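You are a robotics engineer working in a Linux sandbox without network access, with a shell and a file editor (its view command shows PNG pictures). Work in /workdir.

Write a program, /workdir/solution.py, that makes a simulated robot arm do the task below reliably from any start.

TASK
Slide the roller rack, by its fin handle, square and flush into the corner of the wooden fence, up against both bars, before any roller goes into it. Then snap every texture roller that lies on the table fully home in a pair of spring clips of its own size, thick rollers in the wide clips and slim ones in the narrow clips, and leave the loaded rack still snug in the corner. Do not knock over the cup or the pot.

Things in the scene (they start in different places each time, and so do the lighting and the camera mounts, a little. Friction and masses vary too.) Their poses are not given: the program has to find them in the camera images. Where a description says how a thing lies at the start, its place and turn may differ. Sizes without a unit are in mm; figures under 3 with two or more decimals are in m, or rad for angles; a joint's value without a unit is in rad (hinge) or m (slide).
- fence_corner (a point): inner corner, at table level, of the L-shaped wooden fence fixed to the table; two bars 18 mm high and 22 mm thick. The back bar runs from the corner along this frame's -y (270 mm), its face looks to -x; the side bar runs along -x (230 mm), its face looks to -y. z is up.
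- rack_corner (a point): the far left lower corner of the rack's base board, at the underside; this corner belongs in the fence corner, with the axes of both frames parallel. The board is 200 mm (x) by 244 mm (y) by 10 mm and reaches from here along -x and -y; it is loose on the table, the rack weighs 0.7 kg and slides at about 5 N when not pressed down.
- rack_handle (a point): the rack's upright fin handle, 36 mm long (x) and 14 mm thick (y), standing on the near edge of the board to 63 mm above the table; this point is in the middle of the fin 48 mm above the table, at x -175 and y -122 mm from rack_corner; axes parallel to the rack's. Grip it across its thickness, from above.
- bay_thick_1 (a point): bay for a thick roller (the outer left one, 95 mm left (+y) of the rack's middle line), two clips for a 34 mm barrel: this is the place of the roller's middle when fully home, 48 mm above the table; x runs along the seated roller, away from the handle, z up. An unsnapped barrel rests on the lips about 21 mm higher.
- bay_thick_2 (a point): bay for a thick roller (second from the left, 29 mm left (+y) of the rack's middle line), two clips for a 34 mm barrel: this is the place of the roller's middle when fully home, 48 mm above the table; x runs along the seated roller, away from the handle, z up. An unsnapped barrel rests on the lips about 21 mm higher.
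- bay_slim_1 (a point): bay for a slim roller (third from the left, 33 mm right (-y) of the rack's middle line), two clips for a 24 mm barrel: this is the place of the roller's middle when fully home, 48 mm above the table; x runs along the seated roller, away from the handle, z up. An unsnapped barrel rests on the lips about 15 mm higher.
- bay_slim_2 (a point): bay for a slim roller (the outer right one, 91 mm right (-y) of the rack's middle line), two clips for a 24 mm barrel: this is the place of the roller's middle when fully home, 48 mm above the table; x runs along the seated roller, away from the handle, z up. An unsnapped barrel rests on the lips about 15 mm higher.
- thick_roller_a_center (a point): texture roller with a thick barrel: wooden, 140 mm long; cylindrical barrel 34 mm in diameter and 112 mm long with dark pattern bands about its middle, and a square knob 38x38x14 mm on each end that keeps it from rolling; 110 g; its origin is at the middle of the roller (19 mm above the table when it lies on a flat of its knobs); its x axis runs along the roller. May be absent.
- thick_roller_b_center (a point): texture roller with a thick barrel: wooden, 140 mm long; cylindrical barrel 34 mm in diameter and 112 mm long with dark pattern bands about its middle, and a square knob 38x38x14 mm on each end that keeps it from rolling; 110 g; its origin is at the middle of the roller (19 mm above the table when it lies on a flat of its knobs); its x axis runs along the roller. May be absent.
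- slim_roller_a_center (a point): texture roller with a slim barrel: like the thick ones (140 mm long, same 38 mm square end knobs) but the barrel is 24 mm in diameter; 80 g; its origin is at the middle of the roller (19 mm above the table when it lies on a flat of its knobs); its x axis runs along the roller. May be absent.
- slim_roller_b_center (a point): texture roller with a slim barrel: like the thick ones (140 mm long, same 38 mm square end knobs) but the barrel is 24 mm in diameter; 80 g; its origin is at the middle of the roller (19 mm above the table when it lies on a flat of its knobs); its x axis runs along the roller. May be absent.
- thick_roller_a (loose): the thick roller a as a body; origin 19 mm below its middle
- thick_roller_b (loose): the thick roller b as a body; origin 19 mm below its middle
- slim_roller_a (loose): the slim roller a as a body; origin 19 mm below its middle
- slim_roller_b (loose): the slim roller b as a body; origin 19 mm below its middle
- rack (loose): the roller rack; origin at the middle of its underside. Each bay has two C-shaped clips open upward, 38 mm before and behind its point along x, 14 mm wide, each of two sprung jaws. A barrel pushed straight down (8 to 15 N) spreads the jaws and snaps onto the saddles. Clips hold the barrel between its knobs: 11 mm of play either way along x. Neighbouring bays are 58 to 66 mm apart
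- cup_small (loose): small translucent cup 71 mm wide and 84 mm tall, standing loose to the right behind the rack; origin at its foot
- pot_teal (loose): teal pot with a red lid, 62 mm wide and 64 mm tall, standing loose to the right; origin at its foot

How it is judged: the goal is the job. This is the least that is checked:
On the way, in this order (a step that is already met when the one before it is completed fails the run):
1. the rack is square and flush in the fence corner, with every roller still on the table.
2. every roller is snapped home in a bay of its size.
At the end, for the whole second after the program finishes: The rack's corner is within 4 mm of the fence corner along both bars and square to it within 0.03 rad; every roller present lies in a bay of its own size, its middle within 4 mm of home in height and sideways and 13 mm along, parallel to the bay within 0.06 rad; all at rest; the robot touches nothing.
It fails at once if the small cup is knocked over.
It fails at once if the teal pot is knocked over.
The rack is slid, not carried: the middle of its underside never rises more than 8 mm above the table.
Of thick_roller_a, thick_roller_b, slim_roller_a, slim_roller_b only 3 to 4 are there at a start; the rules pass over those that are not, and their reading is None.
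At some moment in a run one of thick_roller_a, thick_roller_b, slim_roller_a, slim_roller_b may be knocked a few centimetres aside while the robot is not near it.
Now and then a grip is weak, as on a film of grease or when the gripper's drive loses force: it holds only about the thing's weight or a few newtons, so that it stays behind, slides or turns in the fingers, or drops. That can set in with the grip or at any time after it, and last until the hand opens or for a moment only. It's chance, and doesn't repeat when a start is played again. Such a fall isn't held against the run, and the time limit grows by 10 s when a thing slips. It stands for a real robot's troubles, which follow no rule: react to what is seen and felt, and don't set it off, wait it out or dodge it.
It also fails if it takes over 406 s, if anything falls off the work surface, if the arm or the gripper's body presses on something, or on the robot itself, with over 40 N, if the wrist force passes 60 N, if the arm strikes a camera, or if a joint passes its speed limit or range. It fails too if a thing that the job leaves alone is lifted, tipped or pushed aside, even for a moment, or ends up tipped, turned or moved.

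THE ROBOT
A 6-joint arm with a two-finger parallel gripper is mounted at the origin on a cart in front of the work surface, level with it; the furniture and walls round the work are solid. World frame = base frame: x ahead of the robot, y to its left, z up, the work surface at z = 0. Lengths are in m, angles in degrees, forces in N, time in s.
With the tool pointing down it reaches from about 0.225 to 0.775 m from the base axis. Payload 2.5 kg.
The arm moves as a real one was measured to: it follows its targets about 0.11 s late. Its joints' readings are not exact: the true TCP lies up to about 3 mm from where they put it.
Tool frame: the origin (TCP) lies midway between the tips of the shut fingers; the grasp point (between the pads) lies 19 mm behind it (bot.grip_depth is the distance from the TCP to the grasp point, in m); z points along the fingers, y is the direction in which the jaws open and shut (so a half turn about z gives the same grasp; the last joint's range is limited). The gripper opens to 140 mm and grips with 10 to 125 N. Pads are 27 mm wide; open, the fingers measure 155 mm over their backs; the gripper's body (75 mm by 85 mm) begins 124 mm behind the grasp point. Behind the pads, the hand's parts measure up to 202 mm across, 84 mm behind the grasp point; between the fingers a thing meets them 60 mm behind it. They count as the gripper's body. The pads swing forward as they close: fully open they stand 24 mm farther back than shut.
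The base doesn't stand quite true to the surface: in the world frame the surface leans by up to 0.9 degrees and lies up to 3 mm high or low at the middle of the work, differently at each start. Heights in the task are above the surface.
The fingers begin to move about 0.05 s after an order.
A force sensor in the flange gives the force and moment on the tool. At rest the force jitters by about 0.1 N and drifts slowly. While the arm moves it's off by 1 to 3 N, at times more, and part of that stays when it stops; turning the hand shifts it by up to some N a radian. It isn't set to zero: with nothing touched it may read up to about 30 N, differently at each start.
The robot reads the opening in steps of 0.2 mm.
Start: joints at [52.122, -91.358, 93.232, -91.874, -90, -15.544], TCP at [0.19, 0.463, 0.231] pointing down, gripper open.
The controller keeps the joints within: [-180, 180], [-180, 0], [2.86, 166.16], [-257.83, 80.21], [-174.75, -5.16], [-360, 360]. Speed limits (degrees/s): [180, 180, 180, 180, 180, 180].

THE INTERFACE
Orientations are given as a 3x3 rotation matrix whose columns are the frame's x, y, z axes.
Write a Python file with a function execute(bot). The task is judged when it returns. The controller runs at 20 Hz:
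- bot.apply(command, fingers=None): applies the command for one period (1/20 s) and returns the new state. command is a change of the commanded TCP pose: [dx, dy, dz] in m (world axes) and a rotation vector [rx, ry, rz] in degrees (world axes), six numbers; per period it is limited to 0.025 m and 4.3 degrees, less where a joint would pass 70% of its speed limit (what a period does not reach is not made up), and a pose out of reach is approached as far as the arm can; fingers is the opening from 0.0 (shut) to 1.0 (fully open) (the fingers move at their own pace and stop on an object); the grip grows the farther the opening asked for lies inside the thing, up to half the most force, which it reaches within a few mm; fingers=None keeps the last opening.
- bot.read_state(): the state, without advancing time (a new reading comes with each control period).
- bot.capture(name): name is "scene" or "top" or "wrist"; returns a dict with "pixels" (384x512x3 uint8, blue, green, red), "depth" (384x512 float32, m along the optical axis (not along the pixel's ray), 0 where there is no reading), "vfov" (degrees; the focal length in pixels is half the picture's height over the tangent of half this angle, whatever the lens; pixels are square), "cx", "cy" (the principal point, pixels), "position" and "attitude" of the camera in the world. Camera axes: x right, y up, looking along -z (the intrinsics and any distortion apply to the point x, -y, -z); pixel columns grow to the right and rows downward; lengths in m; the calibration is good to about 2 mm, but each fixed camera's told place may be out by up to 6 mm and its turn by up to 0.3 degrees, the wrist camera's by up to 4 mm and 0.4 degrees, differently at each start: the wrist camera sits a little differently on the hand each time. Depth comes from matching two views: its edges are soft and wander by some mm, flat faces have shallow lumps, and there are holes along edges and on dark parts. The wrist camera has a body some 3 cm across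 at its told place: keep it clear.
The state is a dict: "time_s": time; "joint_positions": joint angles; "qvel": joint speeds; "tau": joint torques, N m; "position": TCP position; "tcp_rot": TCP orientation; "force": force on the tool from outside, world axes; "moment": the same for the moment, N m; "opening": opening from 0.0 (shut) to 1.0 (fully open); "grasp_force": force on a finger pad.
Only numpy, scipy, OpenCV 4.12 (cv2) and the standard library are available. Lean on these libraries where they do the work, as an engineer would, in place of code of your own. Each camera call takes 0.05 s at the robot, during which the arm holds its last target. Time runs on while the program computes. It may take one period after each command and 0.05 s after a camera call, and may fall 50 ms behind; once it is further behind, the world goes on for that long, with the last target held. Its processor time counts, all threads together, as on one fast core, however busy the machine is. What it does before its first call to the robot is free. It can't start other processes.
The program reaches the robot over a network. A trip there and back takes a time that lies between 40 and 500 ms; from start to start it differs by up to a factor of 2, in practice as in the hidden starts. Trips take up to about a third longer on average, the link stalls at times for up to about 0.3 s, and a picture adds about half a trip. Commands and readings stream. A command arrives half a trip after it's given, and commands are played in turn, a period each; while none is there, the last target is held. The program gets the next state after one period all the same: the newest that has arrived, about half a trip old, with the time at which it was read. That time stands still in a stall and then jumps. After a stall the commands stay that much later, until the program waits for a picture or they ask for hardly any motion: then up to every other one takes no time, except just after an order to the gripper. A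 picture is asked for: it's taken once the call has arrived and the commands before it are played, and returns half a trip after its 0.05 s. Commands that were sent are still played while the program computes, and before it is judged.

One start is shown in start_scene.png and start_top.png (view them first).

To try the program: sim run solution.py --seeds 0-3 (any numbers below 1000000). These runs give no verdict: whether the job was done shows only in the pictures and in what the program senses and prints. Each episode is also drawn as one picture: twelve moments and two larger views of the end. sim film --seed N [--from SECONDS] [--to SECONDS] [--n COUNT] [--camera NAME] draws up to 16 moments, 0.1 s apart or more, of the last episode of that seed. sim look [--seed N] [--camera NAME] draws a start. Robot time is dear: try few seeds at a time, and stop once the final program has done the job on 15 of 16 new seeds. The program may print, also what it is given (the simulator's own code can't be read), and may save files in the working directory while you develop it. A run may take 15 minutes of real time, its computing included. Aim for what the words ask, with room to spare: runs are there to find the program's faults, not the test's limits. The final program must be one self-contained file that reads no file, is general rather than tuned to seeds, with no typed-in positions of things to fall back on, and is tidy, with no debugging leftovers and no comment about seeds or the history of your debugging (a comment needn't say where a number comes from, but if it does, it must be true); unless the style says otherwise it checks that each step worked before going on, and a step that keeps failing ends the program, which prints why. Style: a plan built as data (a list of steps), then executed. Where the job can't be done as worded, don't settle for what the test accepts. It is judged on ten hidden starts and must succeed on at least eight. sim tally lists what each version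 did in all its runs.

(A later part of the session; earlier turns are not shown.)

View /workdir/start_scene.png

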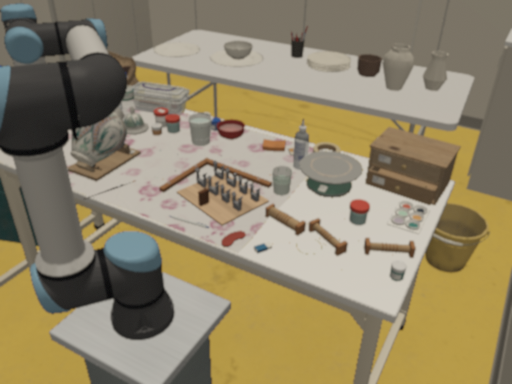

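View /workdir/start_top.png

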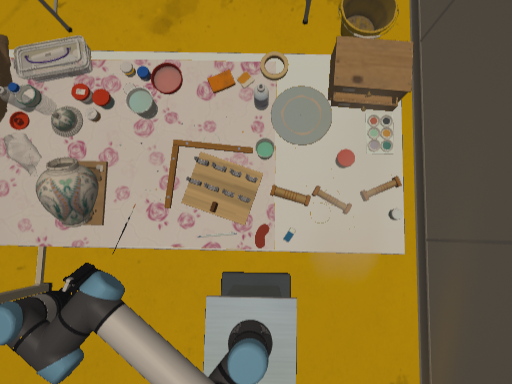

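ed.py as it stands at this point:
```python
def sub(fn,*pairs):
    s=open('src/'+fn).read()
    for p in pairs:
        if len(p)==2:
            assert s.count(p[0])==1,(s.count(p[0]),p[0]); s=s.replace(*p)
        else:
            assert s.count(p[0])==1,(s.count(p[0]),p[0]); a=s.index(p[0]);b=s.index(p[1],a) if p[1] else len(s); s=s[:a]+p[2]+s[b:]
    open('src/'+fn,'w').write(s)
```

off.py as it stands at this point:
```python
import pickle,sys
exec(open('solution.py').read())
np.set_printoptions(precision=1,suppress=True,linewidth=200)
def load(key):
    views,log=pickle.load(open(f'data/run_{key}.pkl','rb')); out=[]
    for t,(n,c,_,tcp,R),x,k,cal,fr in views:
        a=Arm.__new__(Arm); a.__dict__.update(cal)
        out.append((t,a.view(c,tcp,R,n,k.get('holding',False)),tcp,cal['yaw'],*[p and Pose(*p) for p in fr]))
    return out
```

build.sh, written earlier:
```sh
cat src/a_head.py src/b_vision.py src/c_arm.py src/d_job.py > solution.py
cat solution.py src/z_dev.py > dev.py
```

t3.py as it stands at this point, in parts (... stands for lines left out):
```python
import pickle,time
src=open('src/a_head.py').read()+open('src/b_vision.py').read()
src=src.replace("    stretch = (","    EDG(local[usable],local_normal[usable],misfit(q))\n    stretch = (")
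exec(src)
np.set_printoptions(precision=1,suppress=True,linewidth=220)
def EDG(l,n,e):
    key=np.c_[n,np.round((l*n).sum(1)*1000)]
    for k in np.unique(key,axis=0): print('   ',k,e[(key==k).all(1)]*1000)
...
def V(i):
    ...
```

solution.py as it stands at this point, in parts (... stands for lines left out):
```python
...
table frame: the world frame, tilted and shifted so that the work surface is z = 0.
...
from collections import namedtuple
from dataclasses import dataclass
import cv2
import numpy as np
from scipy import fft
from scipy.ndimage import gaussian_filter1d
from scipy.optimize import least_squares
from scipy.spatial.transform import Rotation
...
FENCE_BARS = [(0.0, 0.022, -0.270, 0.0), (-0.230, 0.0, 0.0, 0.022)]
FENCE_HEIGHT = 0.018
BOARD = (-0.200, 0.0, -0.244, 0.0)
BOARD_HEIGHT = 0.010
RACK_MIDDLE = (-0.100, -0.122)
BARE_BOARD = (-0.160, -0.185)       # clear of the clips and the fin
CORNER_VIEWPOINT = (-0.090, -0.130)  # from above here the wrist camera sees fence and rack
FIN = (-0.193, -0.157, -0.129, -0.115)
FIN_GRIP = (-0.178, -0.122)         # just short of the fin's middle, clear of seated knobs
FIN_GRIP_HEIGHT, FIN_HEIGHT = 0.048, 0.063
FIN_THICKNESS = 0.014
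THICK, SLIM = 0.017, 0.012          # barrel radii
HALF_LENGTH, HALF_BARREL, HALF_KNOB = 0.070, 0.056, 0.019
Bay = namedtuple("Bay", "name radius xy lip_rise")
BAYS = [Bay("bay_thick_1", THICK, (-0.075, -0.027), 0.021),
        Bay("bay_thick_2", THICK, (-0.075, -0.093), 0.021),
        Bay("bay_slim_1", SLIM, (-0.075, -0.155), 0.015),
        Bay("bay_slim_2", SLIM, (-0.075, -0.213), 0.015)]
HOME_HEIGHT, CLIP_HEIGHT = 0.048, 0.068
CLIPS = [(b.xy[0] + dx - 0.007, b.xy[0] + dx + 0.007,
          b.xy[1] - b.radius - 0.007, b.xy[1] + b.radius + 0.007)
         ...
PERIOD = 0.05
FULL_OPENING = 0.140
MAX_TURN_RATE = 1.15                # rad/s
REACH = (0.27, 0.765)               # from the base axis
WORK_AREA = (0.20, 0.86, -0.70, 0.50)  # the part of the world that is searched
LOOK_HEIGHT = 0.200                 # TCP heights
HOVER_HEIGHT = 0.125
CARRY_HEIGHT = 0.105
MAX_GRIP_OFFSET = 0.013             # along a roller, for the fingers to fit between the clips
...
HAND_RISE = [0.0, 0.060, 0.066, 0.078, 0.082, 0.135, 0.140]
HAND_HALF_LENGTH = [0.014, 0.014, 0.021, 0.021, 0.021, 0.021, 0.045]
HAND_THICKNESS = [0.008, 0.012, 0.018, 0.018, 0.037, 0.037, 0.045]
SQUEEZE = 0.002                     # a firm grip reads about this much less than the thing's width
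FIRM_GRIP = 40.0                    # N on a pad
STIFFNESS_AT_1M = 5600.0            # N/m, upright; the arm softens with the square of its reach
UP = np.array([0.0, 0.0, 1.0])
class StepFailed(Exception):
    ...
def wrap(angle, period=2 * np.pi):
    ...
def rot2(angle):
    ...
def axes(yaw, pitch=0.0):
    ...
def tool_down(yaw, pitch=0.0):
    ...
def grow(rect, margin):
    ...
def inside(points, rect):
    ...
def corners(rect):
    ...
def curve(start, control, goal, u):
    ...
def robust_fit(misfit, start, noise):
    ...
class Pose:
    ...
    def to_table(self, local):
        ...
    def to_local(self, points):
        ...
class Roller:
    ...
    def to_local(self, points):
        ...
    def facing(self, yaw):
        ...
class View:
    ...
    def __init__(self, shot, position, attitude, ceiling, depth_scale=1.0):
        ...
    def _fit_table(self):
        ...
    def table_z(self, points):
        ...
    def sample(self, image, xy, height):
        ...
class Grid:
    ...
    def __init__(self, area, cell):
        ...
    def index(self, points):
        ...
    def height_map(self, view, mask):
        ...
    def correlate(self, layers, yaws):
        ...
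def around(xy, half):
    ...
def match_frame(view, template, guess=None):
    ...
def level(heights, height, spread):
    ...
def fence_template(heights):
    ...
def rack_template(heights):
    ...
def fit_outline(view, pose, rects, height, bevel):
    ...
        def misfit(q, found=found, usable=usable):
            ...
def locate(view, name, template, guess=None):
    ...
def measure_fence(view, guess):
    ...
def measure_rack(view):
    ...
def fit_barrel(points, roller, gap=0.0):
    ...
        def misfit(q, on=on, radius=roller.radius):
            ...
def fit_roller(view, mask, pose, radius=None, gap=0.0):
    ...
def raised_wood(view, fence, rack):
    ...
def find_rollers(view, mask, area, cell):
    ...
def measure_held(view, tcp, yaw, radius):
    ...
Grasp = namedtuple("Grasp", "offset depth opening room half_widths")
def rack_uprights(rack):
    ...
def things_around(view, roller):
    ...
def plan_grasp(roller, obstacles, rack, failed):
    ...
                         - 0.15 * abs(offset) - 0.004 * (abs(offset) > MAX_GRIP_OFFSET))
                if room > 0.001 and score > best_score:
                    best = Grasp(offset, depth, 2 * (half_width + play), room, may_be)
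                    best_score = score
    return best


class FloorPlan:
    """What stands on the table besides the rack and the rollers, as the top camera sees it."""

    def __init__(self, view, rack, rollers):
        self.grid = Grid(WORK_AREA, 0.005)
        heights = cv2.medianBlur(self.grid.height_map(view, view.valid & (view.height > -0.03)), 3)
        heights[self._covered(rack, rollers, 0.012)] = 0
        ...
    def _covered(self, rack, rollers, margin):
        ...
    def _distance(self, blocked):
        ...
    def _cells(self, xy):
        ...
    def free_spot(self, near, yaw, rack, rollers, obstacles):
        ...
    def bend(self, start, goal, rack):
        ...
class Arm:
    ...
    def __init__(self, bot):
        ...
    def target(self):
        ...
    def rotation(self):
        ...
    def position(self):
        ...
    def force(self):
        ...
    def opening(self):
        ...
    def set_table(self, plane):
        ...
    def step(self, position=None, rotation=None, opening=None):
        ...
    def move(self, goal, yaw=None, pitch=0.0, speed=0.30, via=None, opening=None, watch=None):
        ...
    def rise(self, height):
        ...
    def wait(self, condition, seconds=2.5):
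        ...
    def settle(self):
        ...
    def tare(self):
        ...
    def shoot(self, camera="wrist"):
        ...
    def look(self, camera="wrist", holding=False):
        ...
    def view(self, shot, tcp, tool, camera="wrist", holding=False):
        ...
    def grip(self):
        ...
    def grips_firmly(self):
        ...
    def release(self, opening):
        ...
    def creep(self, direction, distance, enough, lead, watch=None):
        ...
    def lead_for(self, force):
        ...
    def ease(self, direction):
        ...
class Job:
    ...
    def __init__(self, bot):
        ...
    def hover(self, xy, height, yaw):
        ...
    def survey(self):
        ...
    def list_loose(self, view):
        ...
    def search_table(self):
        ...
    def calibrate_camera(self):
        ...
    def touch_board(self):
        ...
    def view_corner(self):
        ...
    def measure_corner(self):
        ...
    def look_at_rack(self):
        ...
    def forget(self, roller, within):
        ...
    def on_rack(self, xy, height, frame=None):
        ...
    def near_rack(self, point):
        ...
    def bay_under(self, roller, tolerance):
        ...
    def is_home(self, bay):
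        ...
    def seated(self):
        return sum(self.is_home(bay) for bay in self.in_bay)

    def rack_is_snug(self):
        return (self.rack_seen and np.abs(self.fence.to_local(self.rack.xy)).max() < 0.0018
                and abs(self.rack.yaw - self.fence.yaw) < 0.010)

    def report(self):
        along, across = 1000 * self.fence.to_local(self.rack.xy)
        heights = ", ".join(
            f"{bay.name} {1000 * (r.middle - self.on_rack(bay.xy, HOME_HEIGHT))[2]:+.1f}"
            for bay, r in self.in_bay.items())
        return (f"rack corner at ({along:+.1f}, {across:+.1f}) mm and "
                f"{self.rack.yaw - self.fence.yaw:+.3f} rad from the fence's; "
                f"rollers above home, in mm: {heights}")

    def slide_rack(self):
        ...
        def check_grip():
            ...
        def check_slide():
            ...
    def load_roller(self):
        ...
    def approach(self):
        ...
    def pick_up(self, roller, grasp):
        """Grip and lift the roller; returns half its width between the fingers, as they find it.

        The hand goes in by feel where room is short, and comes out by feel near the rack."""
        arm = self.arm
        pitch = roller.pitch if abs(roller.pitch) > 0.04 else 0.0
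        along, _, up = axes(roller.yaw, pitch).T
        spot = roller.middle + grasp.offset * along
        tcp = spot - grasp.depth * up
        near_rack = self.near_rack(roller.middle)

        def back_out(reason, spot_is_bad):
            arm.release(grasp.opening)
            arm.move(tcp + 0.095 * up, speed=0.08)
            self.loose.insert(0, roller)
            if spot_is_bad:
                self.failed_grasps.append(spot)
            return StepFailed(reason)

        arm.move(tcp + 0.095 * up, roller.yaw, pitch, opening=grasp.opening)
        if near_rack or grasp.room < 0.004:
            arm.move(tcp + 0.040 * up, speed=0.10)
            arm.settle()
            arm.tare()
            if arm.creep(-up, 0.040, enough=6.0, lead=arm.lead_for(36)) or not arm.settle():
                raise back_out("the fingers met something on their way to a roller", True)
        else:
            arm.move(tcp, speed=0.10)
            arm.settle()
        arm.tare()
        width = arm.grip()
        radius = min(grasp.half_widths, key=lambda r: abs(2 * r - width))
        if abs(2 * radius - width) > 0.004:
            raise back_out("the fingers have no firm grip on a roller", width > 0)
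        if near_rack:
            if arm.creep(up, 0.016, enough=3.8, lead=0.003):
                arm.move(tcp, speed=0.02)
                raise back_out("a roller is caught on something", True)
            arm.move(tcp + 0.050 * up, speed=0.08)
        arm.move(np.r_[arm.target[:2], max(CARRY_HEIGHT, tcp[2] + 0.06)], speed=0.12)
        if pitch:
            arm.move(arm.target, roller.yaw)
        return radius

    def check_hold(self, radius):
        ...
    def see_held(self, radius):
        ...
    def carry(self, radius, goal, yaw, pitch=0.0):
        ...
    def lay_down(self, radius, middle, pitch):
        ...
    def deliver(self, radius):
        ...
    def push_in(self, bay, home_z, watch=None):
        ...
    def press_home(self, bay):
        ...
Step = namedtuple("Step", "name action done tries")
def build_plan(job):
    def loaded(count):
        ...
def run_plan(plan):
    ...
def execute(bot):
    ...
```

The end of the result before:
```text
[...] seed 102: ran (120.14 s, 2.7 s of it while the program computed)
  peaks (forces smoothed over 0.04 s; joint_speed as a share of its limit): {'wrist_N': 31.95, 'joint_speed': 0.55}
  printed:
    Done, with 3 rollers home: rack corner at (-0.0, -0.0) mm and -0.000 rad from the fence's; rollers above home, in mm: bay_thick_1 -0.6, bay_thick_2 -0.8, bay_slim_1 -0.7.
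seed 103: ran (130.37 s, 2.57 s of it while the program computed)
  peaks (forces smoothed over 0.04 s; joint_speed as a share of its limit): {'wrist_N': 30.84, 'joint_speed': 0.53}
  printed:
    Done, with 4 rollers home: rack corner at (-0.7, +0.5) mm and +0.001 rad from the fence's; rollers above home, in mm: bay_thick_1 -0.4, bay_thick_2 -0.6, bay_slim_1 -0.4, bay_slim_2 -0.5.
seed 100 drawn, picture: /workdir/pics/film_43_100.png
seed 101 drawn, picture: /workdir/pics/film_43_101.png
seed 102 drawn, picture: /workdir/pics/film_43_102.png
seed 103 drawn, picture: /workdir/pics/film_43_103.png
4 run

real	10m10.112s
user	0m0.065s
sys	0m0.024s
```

```bash
cd /workdir; cat > ends.py <<'E'
import sys,glob,cv2,numpy as np,subprocess,os
rows=[]
def blobs(im):
    h=cv2.cvtColor(im,cv2.COLOR_BGR2HSV).astype(int);out=[]
    roi=np.zeros(im.shape[:2],bool);roi[145:235,275:460]=True
    for m in (((h[...,0]<6)|(h[...,0]>174))&(h[...,1]>110)&(h[...,2]>90),(h[...,0]>55)&(h[...,0]<95)&(h[...,1]>50)&(h[...,2]>90)):
        n,l,s,c=cv2.connectedComponentsWithStats((m&roi).astype(np.uint8));k=1+s[1:,4].argmax() if n>1 else 0;out.append(c[k])
    return np.array(out)
for s in sys.argv[1:]:
    f=max(glob.glob(f'pics/film_*_{s}.png'),key=os.path.getmtime);im=cv2.imread(f)[-450:]
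    st=cv2.resize(cv2.imread(subprocess.run(['sim','look','--seed',s,'--camera','top'],capture_output=True,text=True).stdout.split()[-1]),(600,450))
    print(s,'pot, cup shift (mm)',np.round(np.linalg.norm(blobs(st)-blobs(im[:,600:]),axis=1)*3.0,1))
    rows.append(np.hstack([im[50:370,80:520],cv2.resize(st[100:310,170:500],(503,320)),cv2.resize(im[100:310,770:1100],(503,320))]))
cv2.imwrite('m.png',np.vstack(rows))
E
python3 ends.py 100 101 102 103
```

View /workdir/m.png

```text
100 pot, cup shift (mm) [30.4 23.4]
101 pot, cup shift (mm) [29.2 27.2]
102 pot, cup shift (mm) [33.9 27.6]
103 pot, cup shift (mm) [29.6 26.7]
```

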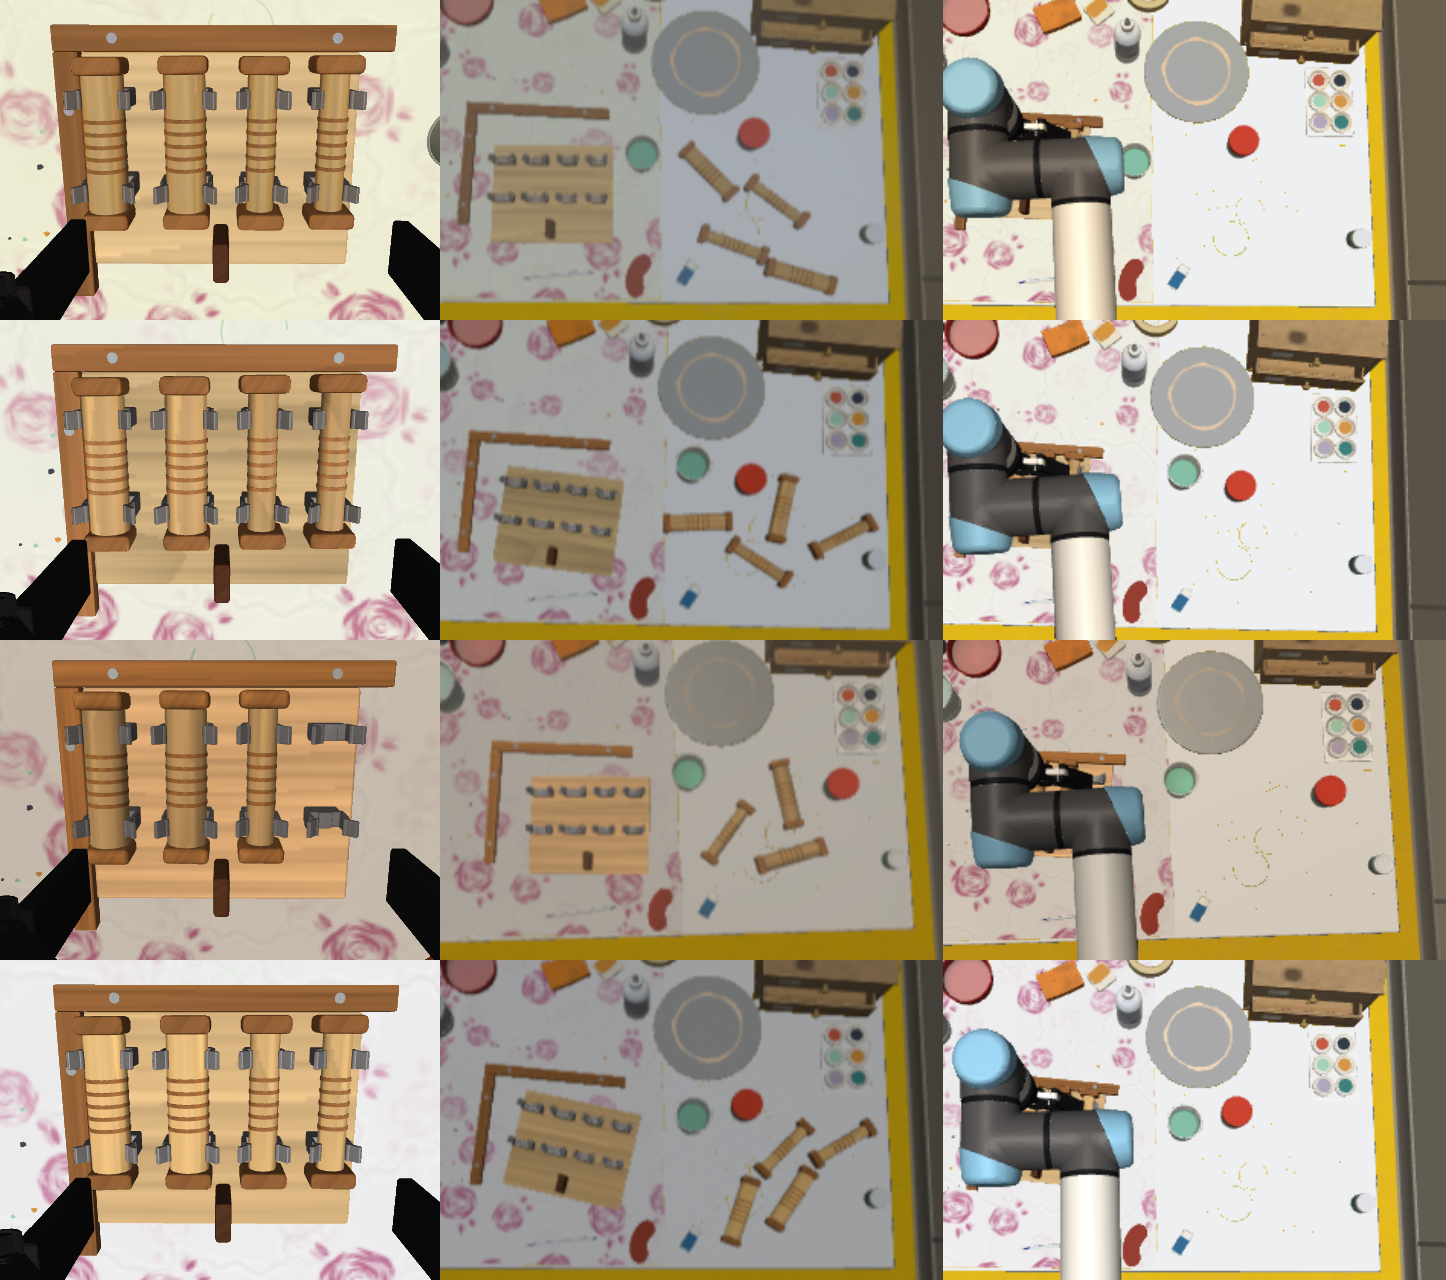

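```bash
cd /workdir; python3 - <<'E'
s=open('ends.py').read()
s=s.replace("    print(s,'pot","""    sf=cv2.SIFT_create(contrastThreshold=0.02);M=np.zeros((450,600),np.uint8);M[50:300,:500]=255
    g=lambda x:cv2.equalizeHist(cv2.cvtColor(x,cv2.COLOR_BGR2GRAY))
    k1,d1=sf.detectAndCompute(g(st),M);k2,d2=sf.detectAndCompute(g(cv2.GaussianBlur(im[:,600:],(0,0),.8)),M)
    mm=[a for a,b in cv2.BFMatcher().knnMatch(d1,d2,k=2) if a.distance<.8*b.distance]
    H,_=cv2.findHomography(np.float32([k1[a.queryIdx].pt for a in mm]),np.float32([k2[a.trainIdx].pt for a in mm]),cv2.RANSAC,1.5)
    st=cv2.warpPerspective(st,H,(600,450))
    print(s,'pot""")
open('ends.py','w').write(s)
E
python3 ends.py 100 101 102 103; time sim run solution.py --seeds 104-107; python3 ends.py 104 105 106 107
```

View /workdir/m.png

```text
100 pot, cup shift (mm) [2.  3.1]
101 pot, cup shift (mm) [0.5 0.5]
102 pot, cup shift (mm) [1.  0.6]
103 pot, cup shift (mm) [1.4 1. ]
seed 104: ran (137.82 s, 2.73 s of it while the program computed)
  peaks (forces smoothed over 0.04 s; joint_speed as a share of its limit): {'wrist_N': 30.36, 'joint_speed': 0.57}
  printed:
    Done, with 4 rollers home: rack corner at (+0.1, +0.4) mm and -0.001 rad from the fence's; rollers above home, in mm: bay_thick_1 -0.7, bay_thick_2 -0.5, bay_slim_1 -0.7, bay_slim_2 -0.6.
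seed 105: ran (118.32 s, 2.24 s of it while the program computed)
  peaks (forces smoothed over 0.04 s; joint_speed as a share of its limit): {'wrist_N': 31.67, 'joint_speed': 0.5}
  printed:
    Done, with 3 rollers home: rack corner at (-0.1, +0.0) mm and +0.000 rad from the fence's; rollers above home, in mm: bay_slim_1 -0.9, bay_thick_1 -0.8, bay_slim_2 -0.6.
seed 106: ran (138.81 s, 3.06 s of it while the program computed)
  peaks (forces smoothed over 0.04 s; joint_speed as a share of its limit): {'wrist_N': 32.7, 'joint_speed': 0.53}
  printed:
    Done, with 3 rollers home: rack corner at (-0.2, +1.3) mm and -0.001 rad from the fence's; rollers above home, in mm: bay_thick_1 -0.7, bay_slim_1 -0.5, bay_slim_2 -0.8.
seed 107: ran (126.0 s, 2.48 s of it while the program computed)
  peaks (forces smoothed over 0.04 s; joint_speed as a share of its limit): {'wrist_N': 31.66, 'joint_speed': 0.54}
  printed:
    Done, with 3 rollers home: rack corner at (-0.1, +0.2) mm and -0.001 rad from the fence's; rollers above home, in mm: bay_thick_1 -0.6, bay_thick_2 -0.7, bay_slim_1 -0.7.
seed 104 drawn, picture: /workdir/pics/film_47_104.png
seed 105 drawn, picture: /workdir/pics/film_47_105.png
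seed 106 drawn, picture: /workdir/pics/film_47_106.png
seed 107 drawn, picture: /workdir/pics/film_47_107.png
4 run
104 pot, cup shift (mm) [0.7 0.3]
105 pot, cup shift (mm) [0.1 0.3]
106 pot, cup shift (mm) [0.3 0.6]
107 pot, cup shift (mm) [0.7 0.2]

real	9m6.649s
user	0m0.066s
sys	0m0.015s
```

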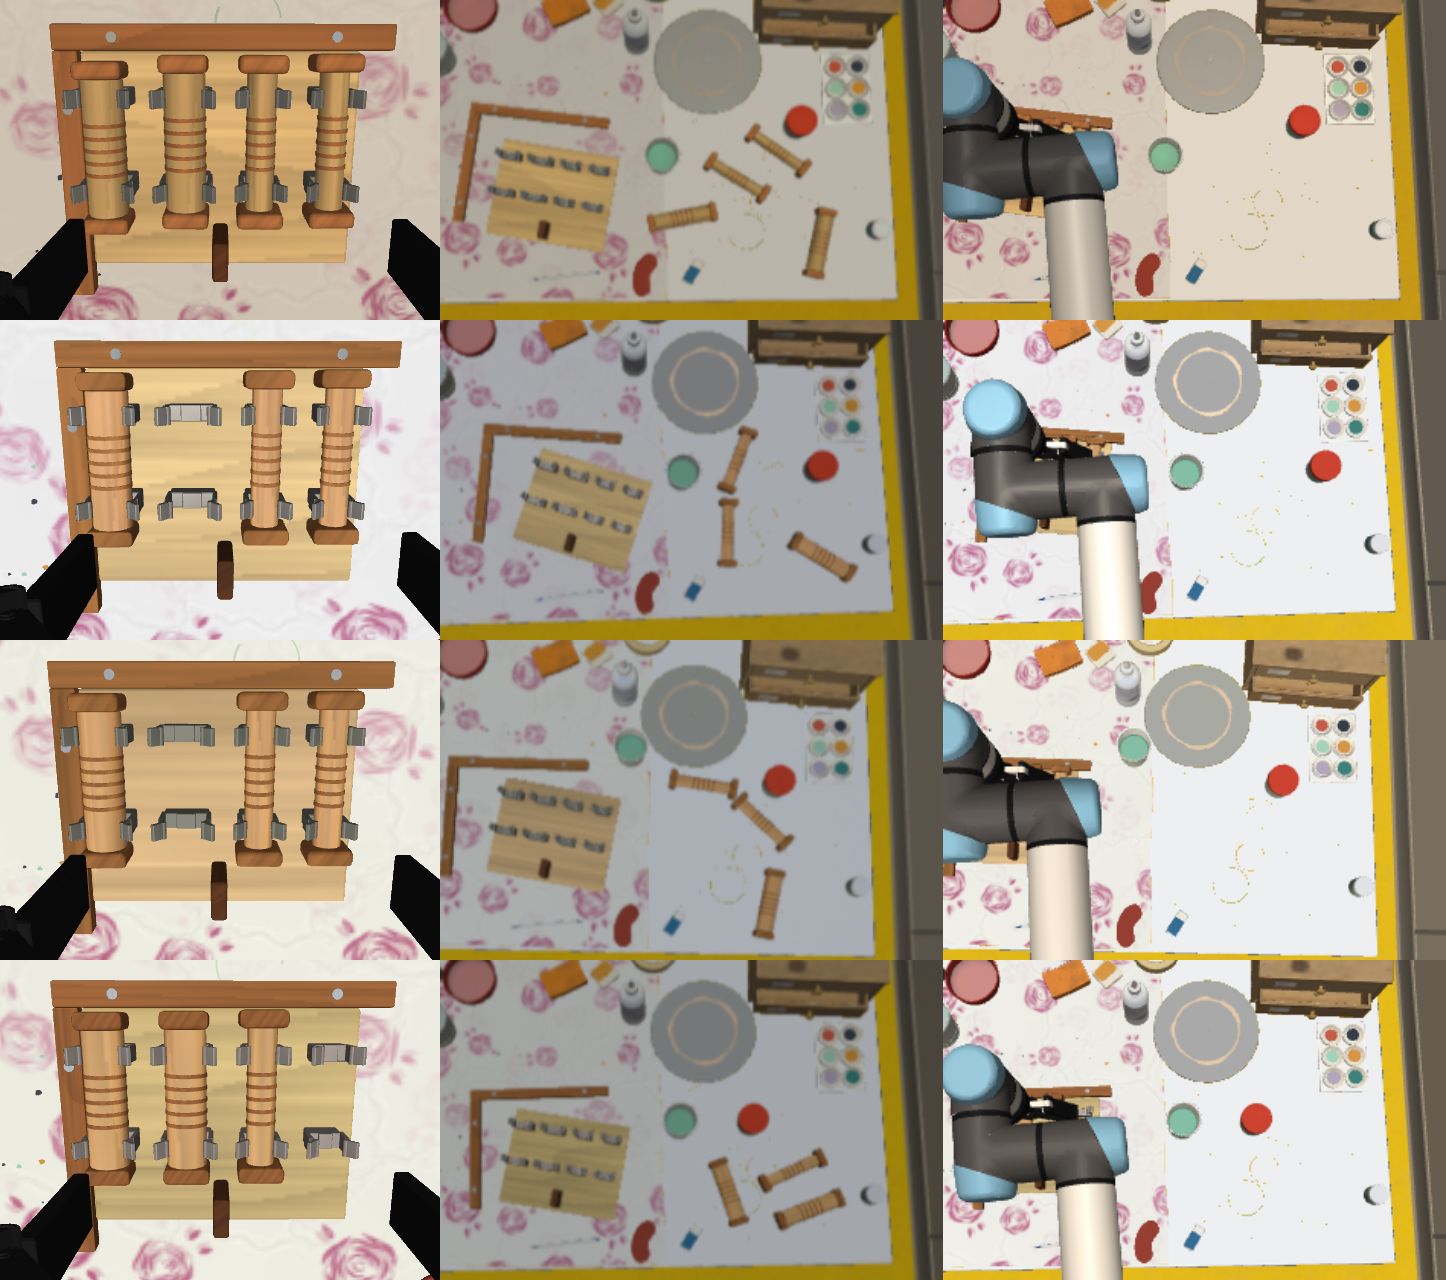

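```bash
cd /workdir; python3 - <<'E'
from ed import sub
sub('b_vision.py',("class FloorPlan:",'''def sidestep(roller, obstacles):
    """A level step that takes a roller on the table clear of the rim of a tall thing beside it."""
    local = roller.to_local(obstacles)
    x, y = local[local[:, 2] > 0.030, :2].T
    away = np.c_[np.clip(x, -HALF_LENGTH, HALF_LENGTH) - x, -y]
    distance = np.linalg.norm(away, axis=1) + 1e-6
    weight = np.maximum(0.042 - distance, 0.0)
    if roller.middle[2] > 0.025 or np.count_nonzero(weight) < 30:
        return np.zeros(3)
    return np.r_[rot2(roller.yaw) @ ((weight / distance) @ away) * 0.012 / weight.sum(), 0.0]


class FloorPlan:'''))
sub('d_job.py',
("        if near_rack:\n            if arm.creep(up","        arm.move(np.r_[arm.target[:2], max(CARRY",'''        if near_rack and arm.creep(up, 0.016, enough=3.8, lead=0.003):
            arm.move(tcp, speed=0.02)
            raise back_out("a roller is caught on something", True)
        aside = sidestep(roller, self.obstacles)
        if near_rack or aside.any():
            arm.move(tcp + 0.045 * up + aside, speed=0.08)
'''),
("        return (self.rack_seen and np.abs","    def report",'''        """The rack can't be inside a bar, so a small negative gap is measuring error."""
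        gaps = -self.fence.to_local(self.rack.xy)
        return (self.rack_seen and -0.003 < gaps.min() and gaps.max() < 0.0018
                and abs(self.rack.yaw - self.fence.yaw) < 0.010)

'''))
E
sh build.sh; awk 'length>100{print FILENAME": "FNR}' solution.py; python3 - <<'E'
from off import *
for key,ts in ((3821626,(37.4,105.4,77.8)),(3717234,(240,272.6))):
  for t,v,tcp,yaw,f,r in load(key):
    if any(abs(t-x)<.4 for x in ts):
        R=find_rollers(v,raised_wood(v,f,r),around(tcp,.19),.002);R.sort(key=lambda x:np.linalg.norm((x.middle-tcp)[:2]));x=R[0].facing(yaw)
        print(t,sidestep(x,things_around(v,x))@axes(x.yaw)*1e3)
E
md5sum solution.py; time sim run solution.py --seeds 9,108-110;  python3 ends.py 9 108 109 110
```

View /workdir/m.png

```text
37.3667 [0. 0. 0.]
77.8417 [0. 0. 0.]
105.4 [  0. -12.   0.]
239.9917 [ 0. 12.  0.]
272.625 [0. 0. 0.]
aac6dab1f3e2cb5ad2a6d64aa96b9431  solution.py
seed 9: ran (170.61 s, 4.08 s of it while the program computed)
  peaks (forces smoothed over 0.04 s; joint_speed as a share of its limit): {'wrist_N': 31.76, 'joint_speed': 0.57}
  printed:
    Done, with 3 rollers home: rack corner at (-0.0, +1.1) mm and +0.001 rad from the fence's; rollers above home, in mm: bay_thick_1 -0.7, bay_thick_2 -0.7, bay_slim_1 -0.5.
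seed 108: ran (133.07 s, 2.73 s of it while the program computed)
  peaks (forces smoothed over 0.04 s; joint_speed as a share of its limit): {'wrist_N': 24.36, 'joint_speed': 0.55}
  printed:
    Done, with 4 rollers home: rack corner at (-0.3, +0.8) mm and +0.000 rad from the fence's; rollers above home, in mm: bay_thick_1 -0.5, bay_thick_2 -0.8, bay_slim_1 -0.3, bay_slim_2 -0.4.
seed 109: ran (134.45 s, 3.07 s of it while the program computed)
  peaks (forces smoothed over 0.04 s; joint_speed as a share of its limit): {'wrist_N': 30.81, 'joint_speed': 0.54}
  printed:
    Done, with 4 rollers home: rack corner at (+0.2, -0.3) mm and -0.005 rad from the fence's; rollers above home, in mm: bay_thick_1 -0.5, bay_thick_2 -0.6, bay_slim_1 -0.5, bay_slim_2 -0.7.
seed 110: ran (142.06 s, 3.68 s of it while the program computed)
  peaks (forces smoothed over 0.04 s; joint_speed as a share of its limit): {'wrist_N': 31.87, 'joint_speed': 0.56}
  printed:
    load roller 2, try 1: the roller slipped out of the fingers
    Done, with 4 rollers home: rack corner at (-0.9, +0.0) mm and +0.001 rad from the fence's; rollers above home, in mm: bay_thick_1 -0.3, bay_thick_2 -0.6, bay_slim_1 -0.8, bay_slim_2 -0.7.
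seed 9 drawn, picture: /workdir/pics/film_51_9.png
seed 108 drawn, picture: /workdir/pics/film_51_108.png
seed 109 drawn, picture: /workdir/pics/film_51_109.png
seed 110 drawn, picture: /workdir/pics/film_51_110.png
4 run
9 pot, cup shift (mm) [0.5 0.1]
108 pot, cup shift (mm) [0.7 0.3]
109 pot, cup shift (mm) [0.5 0.3]
110 pot, cup shift (mm) [0.9 0.4]

real	9m31.035s
user	0m0.058s
sys	0m0.024s
```

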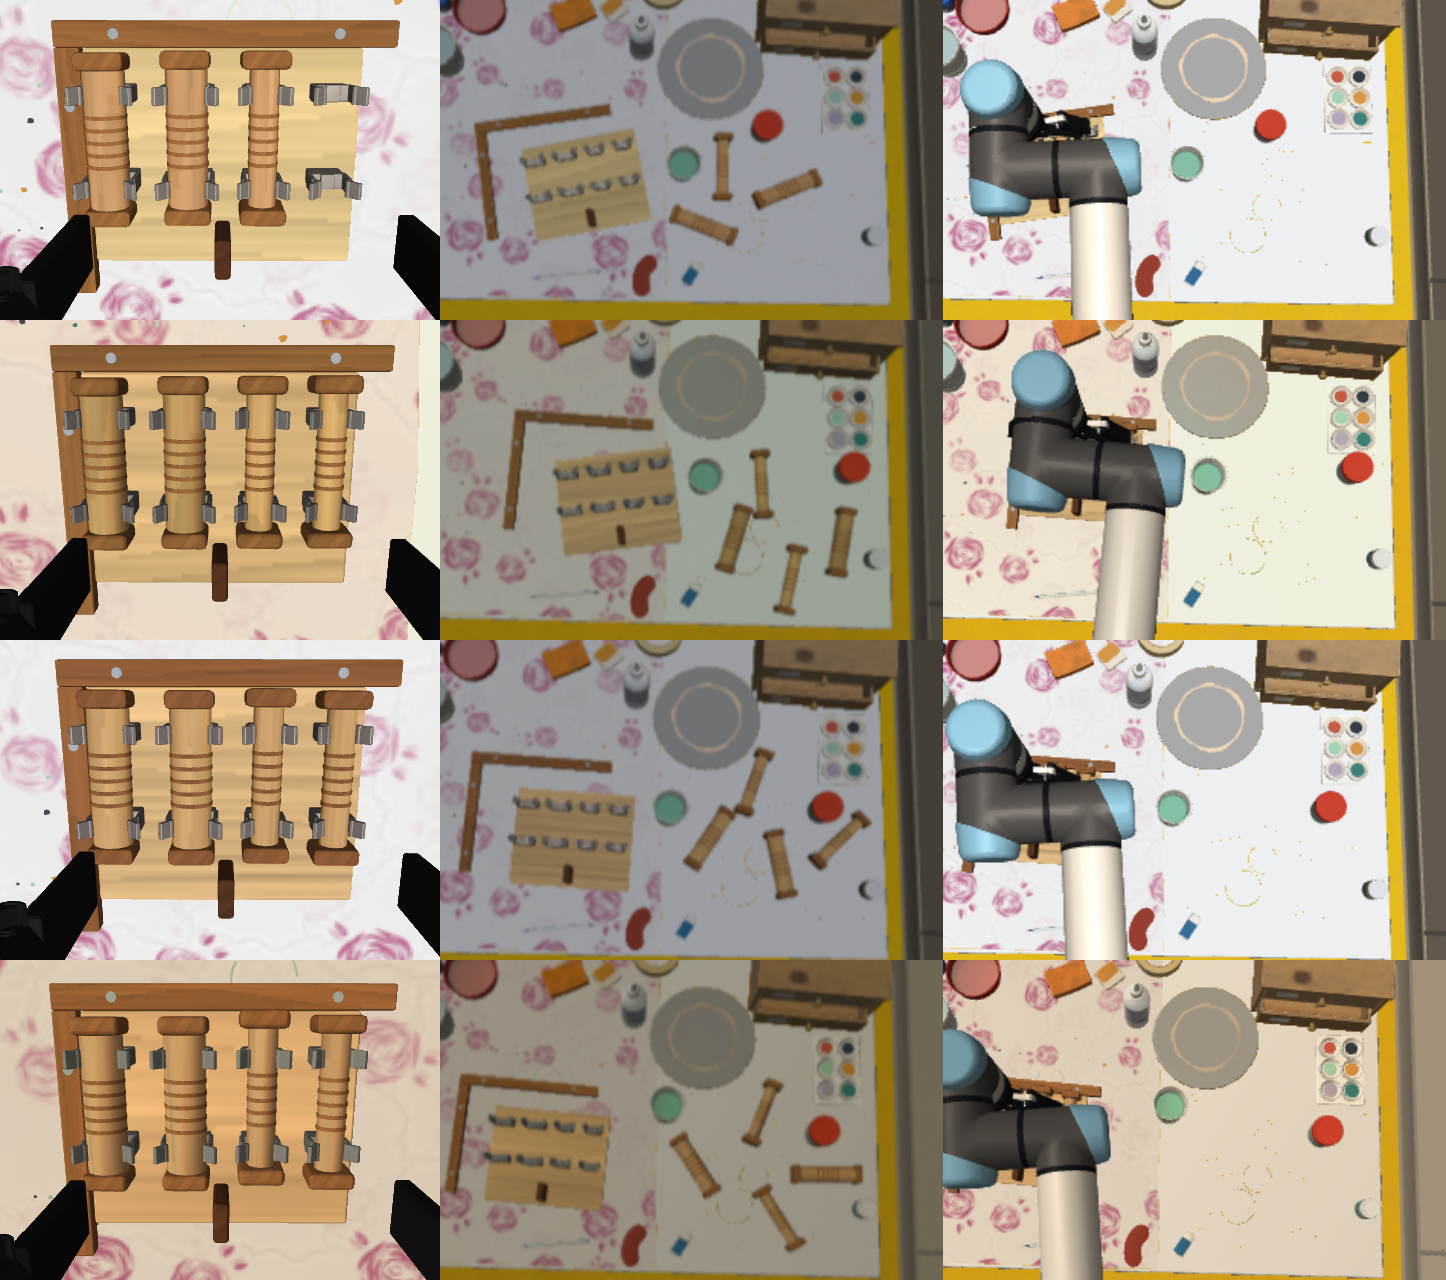

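```bash
cd /workdir; sim run solution.py --seeds 111-114 | grep -v drawn;  python3 ends.py 111 112 113 114
```

View /workdir/m.png

```text
seed 111: ran (114.22 s, 2.32 s of it while the program computed)
  peaks (forces smoothed over 0.04 s; joint_speed as a share of its limit): {'wrist_N': 31.54, 'joint_speed': 0.52}
  printed:
    Done, with 3 rollers home: rack corner at (-0.3, +0.5) mm and +0.000 rad from the fence's; rollers above home, in mm: bay_thick_1 -0.8, bay_thick_2 -0.7, bay_slim_1 -0.6.
seed 112: ran (118.43 s, 2.09 s of it while the program computed)
  peaks (forces smoothed over 0.04 s; joint_speed as a share of its limit): {'wrist_N': 32.41, 'joint_speed': 0.57}
  printed:
    Done, with 3 rollers home: rack corner at (+0.0, +0.5) mm and -0.000 rad from the fence's; rollers above home, in mm: bay_thick_1 -0.9, bay_thick_2 -0.6, bay_slim_1 -0.5.
seed 113: ran (129.87 s, 3.95 s of it while the program computed)
  peaks (forces smoothed over 0.04 s; joint_speed as a share of its limit): {'wrist_N': 31.9, 'joint_speed': 0.56}
  printed:
    Done, with 3 rollers home: rack corner at (-0.7, +1.4) mm and +0.001 rad from the fence's; rollers above home, in mm: bay_thick_1 -0.6, bay_slim_1 -0.6, bay_slim_2 -0.4.
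seed 114: ran (112.08 s, 2.42 s of it while the program computed)
  peaks (forces smoothed over 0.04 s; joint_speed as a share of its limit): {'wrist_N': 31.0, 'joint_speed': 0.55}
  printed:
    Done, with 3 rollers home: rack corner at (-0.2, +0.2) mm and -0.000 rad from the fence's; rollers above home, in mm: bay_thick_1 -0.5, bay_slim_1 -0.6, bay_slim_2 -0.2.
4 run
111 pot, cup shift (mm) [ 18.2 106.4]
112 pot, cup shift (mm) [0.8 0.4]
113 pot, cup shift (mm) [0.2 0.7]
114 pot, cup shift (mm) [0.4 0.4]
```

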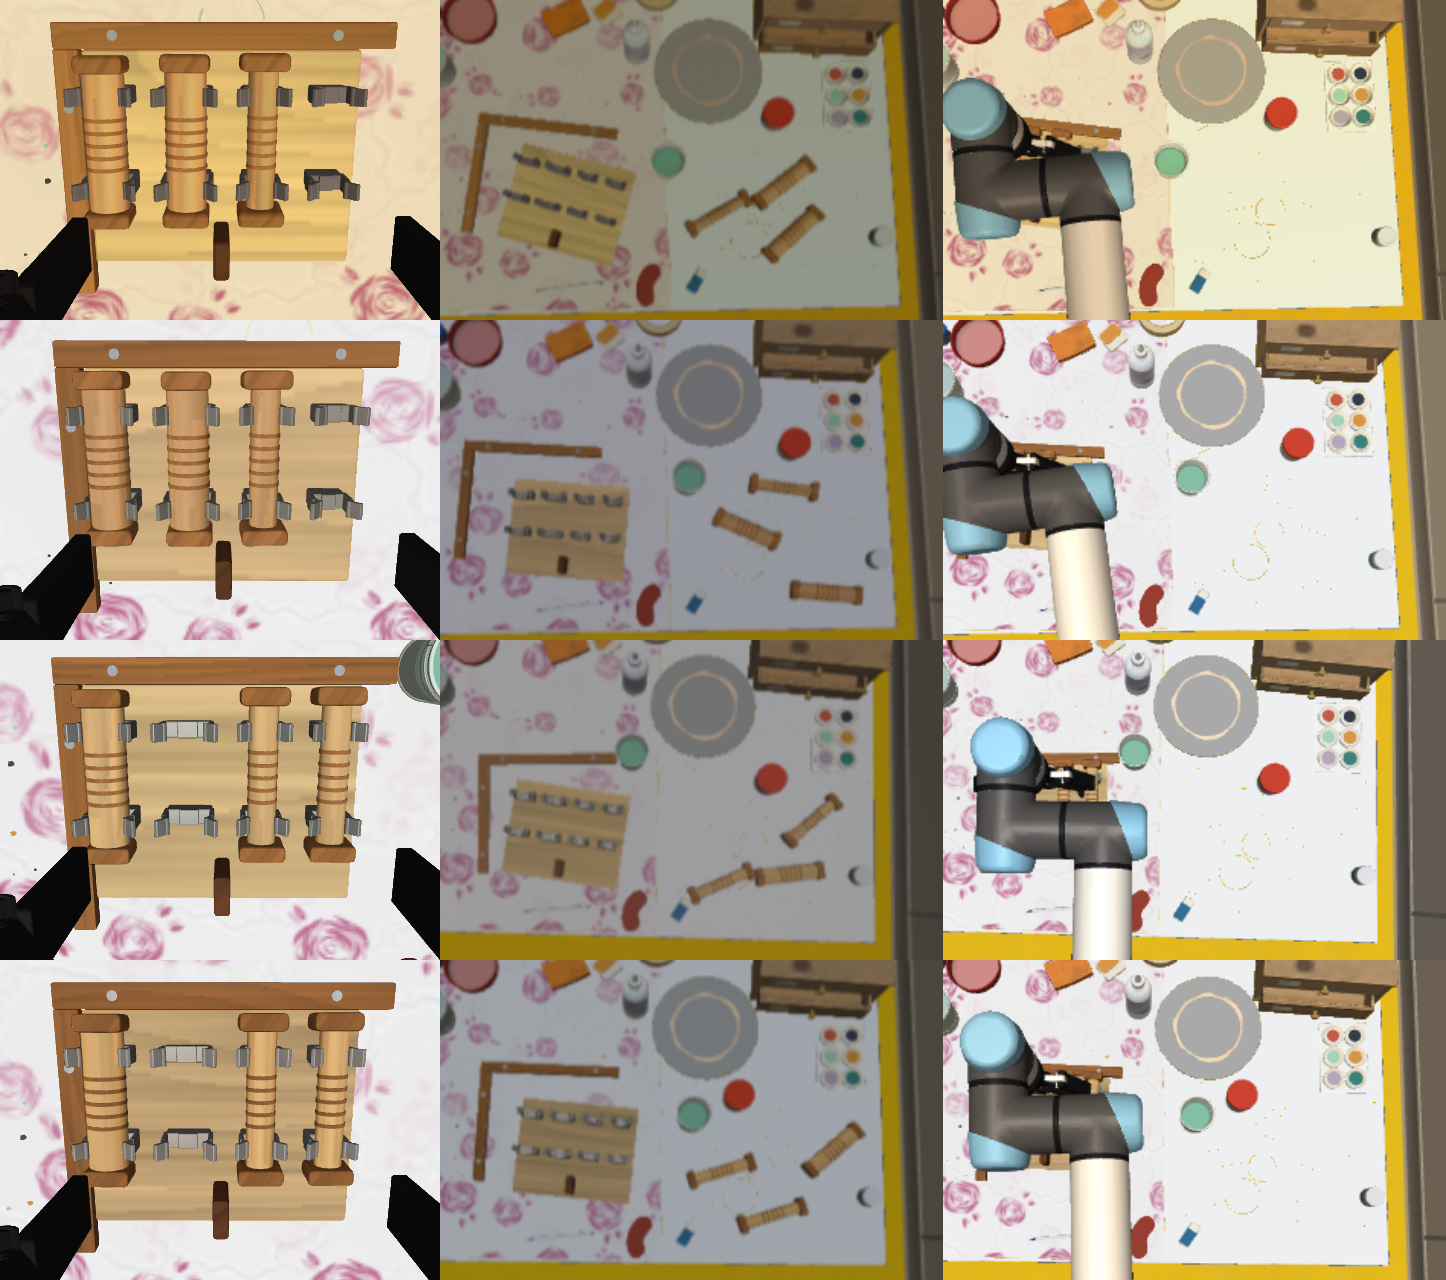

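```bash
cd /workdir; python3 - <<'E'
s=open('ends.py').read()
s=s.replace("    rows.append(","""    def sh(c):
        x,y=np.rint(c).astype(int);a=cv2.cvtColor(im[:,600:],cv2.COLOR_BGR2GRAY)[y-13:y+14,x-13:x+14];b=cv2.cvtColor(st,cv2.COLOR_BGR2GRAY)[y-25:y+26,x-25:x+26]
        r=cv2.matchTemplate(cv2.resize(b,None,fx=3,fy=3),cv2.resize(a,None,fx=3,fy=3),cv2.TM_CCOEFF_NORMED);_,m,_,p=cv2.minMaxLoc(r);return (x,y),round(float(np.hypot(p[0]-36,p[1]-36)),1),round(m,2)
    print('    patch match (pixel, mm, score):',[sh(c) for c in blobs(im[:,600:])])
    rows.append(""").replace("return (x,y),","return (int(x),int(y)),")
open('ends.py','w').write(s)
E
python3 ends.py 111; sim run solution.py --seeds 115-118 | grep -v drawn;  python3 ends.py 115 116 117 118
```

View /workdir/m.png

```text
111 pot, cup shift (mm) [ 18.2 106.4]
    patch match (pixel, mm, score): [((391, 174), 0.0, 0.99), ((285, 216), 39.4, 0.46)]
seed 115: ran (123.08 s, 2.07 s of it while the program computed)
  peaks (forces smoothed over 0.04 s; joint_speed as a share of its limit): {'wrist_N': 30.83, 'joint_speed': 0.57}
  printed:
    Done, with 3 rollers home: rack corner at (+0.1, -0.1) mm and -0.001 rad from the fence's; rollers above home, in mm: bay_thick_1 -0.5, bay_slim_1 -0.7, bay_slim_2 -0.6.
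seed 116: ran (141.78 s, 2.67 s of it while the program computed)
  peaks (forces smoothed over 0.04 s; joint_speed as a share of its limit): {'wrist_N': 29.75, 'joint_speed': 0.54}
  printed:
    load roller 1, try 1: the roller slipped out of the fingers
    Done, with 4 rollers home: rack corner at (-0.8, +0.2) mm and +0.000 rad from the fence's; rollers above home, in mm: bay_thick_1 -0.5, bay_thick_2 -0.6, bay_slim_1 -0.5, bay_slim_2 -0.6.
seed 117: ran (101.3 s, 2.02 s of it while the program computed)
  peaks (forces smoothed over 0.04 s; joint_speed as a share of its limit): {'wrist_N': 39.05, 'joint_speed': 0.54}
  printed:
    Stopped: could not slide the rack into the corner in 5 tries: its check does not hold.
seed 118: ran (134.97 s, 2.67 s of it while the program computed)
  peaks (forces smoothed over 0.04 s; joint_speed as a share of its limit): {'wrist_N': 31.0, 'joint_speed': 0.52}
  printed:
    slide the rack into the corner, try 1: the fin is not held firmly
    Done, with 3 rollers home: rack corner at (-0.4, +1.0) mm and +0.001 rad from the fence's; rollers above home, in mm: bay_thick_1 -0.5, bay_slim_1 -0.7, bay_slim_2 -0.7.
4 run
115 pot, cup shift (mm) [0.2 0.8]
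    patch match (pixel, mm, score): [((405, 188), 0.0, 0.98), ((302, 199), 1.0, 0.96)]
116 pot, cup shift (mm) [3.8 1.2]
    patch match (pixel, mm, score): [((388, 173), 4.1, 0.98), ((317, 195), 1.4, 0.95)]
117 pot, cup shift (mm) [0.2 0.2]
    patch match (pixel, mm, score): [((393, 167), 0.0, 0.98), ((300, 172), 0.0, 0.96)]
118 pot, cup shift (mm) [0.7 0.6]
    patch match (pixel, mm, score): [((365, 201), 0.0, 0.98), ((299, 172), 0.0, 0.95)]
```

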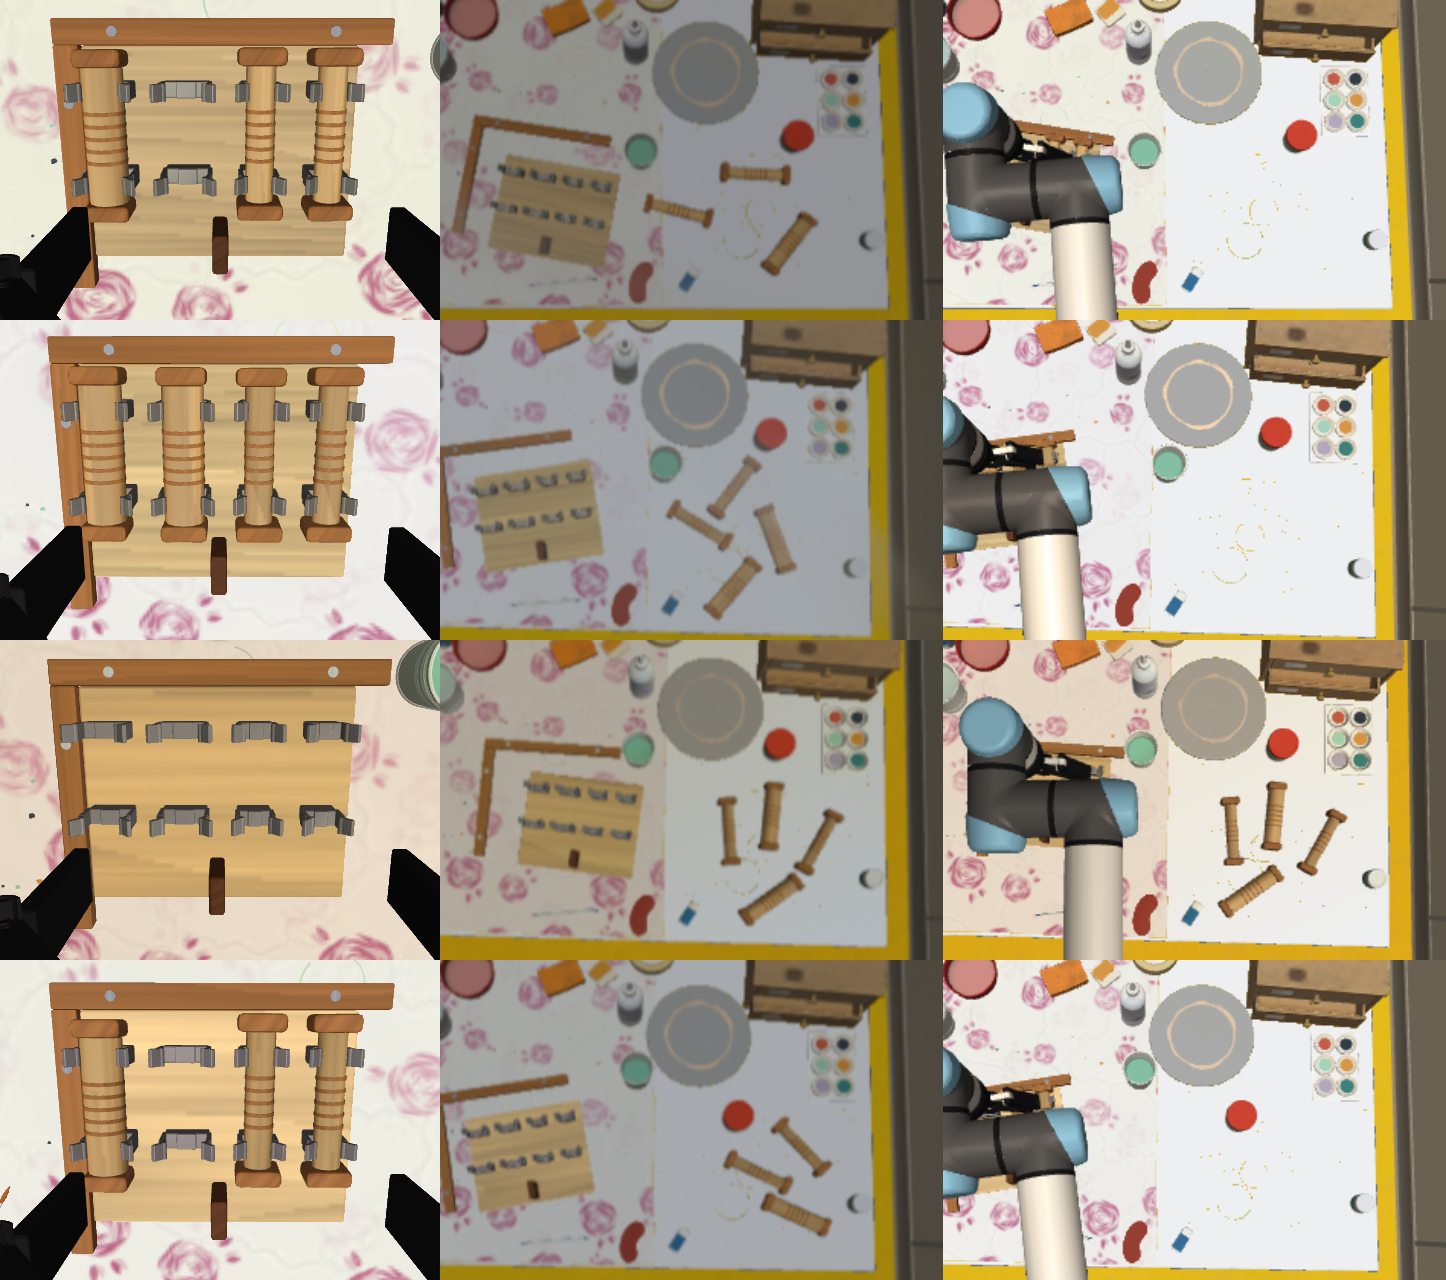

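```bash
cd /workdir; for s in 111 116; do sim film --seed $s --from 0 --to 400 --n 2 --camera top; done; (cat dev.py; echo '
_bp=build_plan
def build_plan(j):
    p=_bp(j)[:5]; p[4]=p[4]._replace(tries=1); return p') > short.py; sim run short.py --seeds 117; ls -t pics | head -4; python3 -c "
import cv2,glob
for f in glob.glob('pics/part_*_11[16].png'): print(f,cv2.imread(f).shape)"
```

```text
picture: /workdir/pics/part_5_111.png
picture: /workdir/pics/part_6_116.png
seed 117: ran (40.69 s, 1.36 s of it while the program computed)
  peaks (forces smoothed over 0.04 s; joint_speed as a share of its limit): {'wrist_N': 30.9, 'joint_speed': 0.54}
  printed:
       0.8 survey [(0.017, 0.57, -0.29), (0.017, 0.4, -0.3), (0.012, 0.54, -0.21), (0.012, 0.52, -0.39)]
      17.2 cal shift [ 0.  -0.1 -4.9] turn [ 2.2 -0.2 -0. ] scale 1.0045 err 0.05
      19.8 rack [-40.8 -77.6] -53.0 mrad  loose 4
      31.6  bar [-3.5  3.9] F [ -0.1 -17.4   6.2] Mz -0.12
      34.5  bar [0.6 3.5] F [-18.   -5.7  19. ] Mz -0.07
      35.5  bar [0.4 3.9] F [ -8.7 -16.8  13.5] Mz -0.01
      39.0 rack [0.7 2.3] -2.3 mrad  loose 4
    Done, with 0 rollers home: rack corner at (+0.7, +2.3) mm and -0.002 rad from the fence's; rollers above home, in mm: .
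      39.0 log 4045374 wall: captures 7s/5 applies 62s/689
seed 117 drawn, picture: /workdir/pics/film_60_117.png
1 run
film_60_117.png
part_6_116.png
part_5_111.png
look_48.png
pics/part_5_111.png (450, 1200, 3)
pics/part_6_116.png (450, 1200, 3)
```

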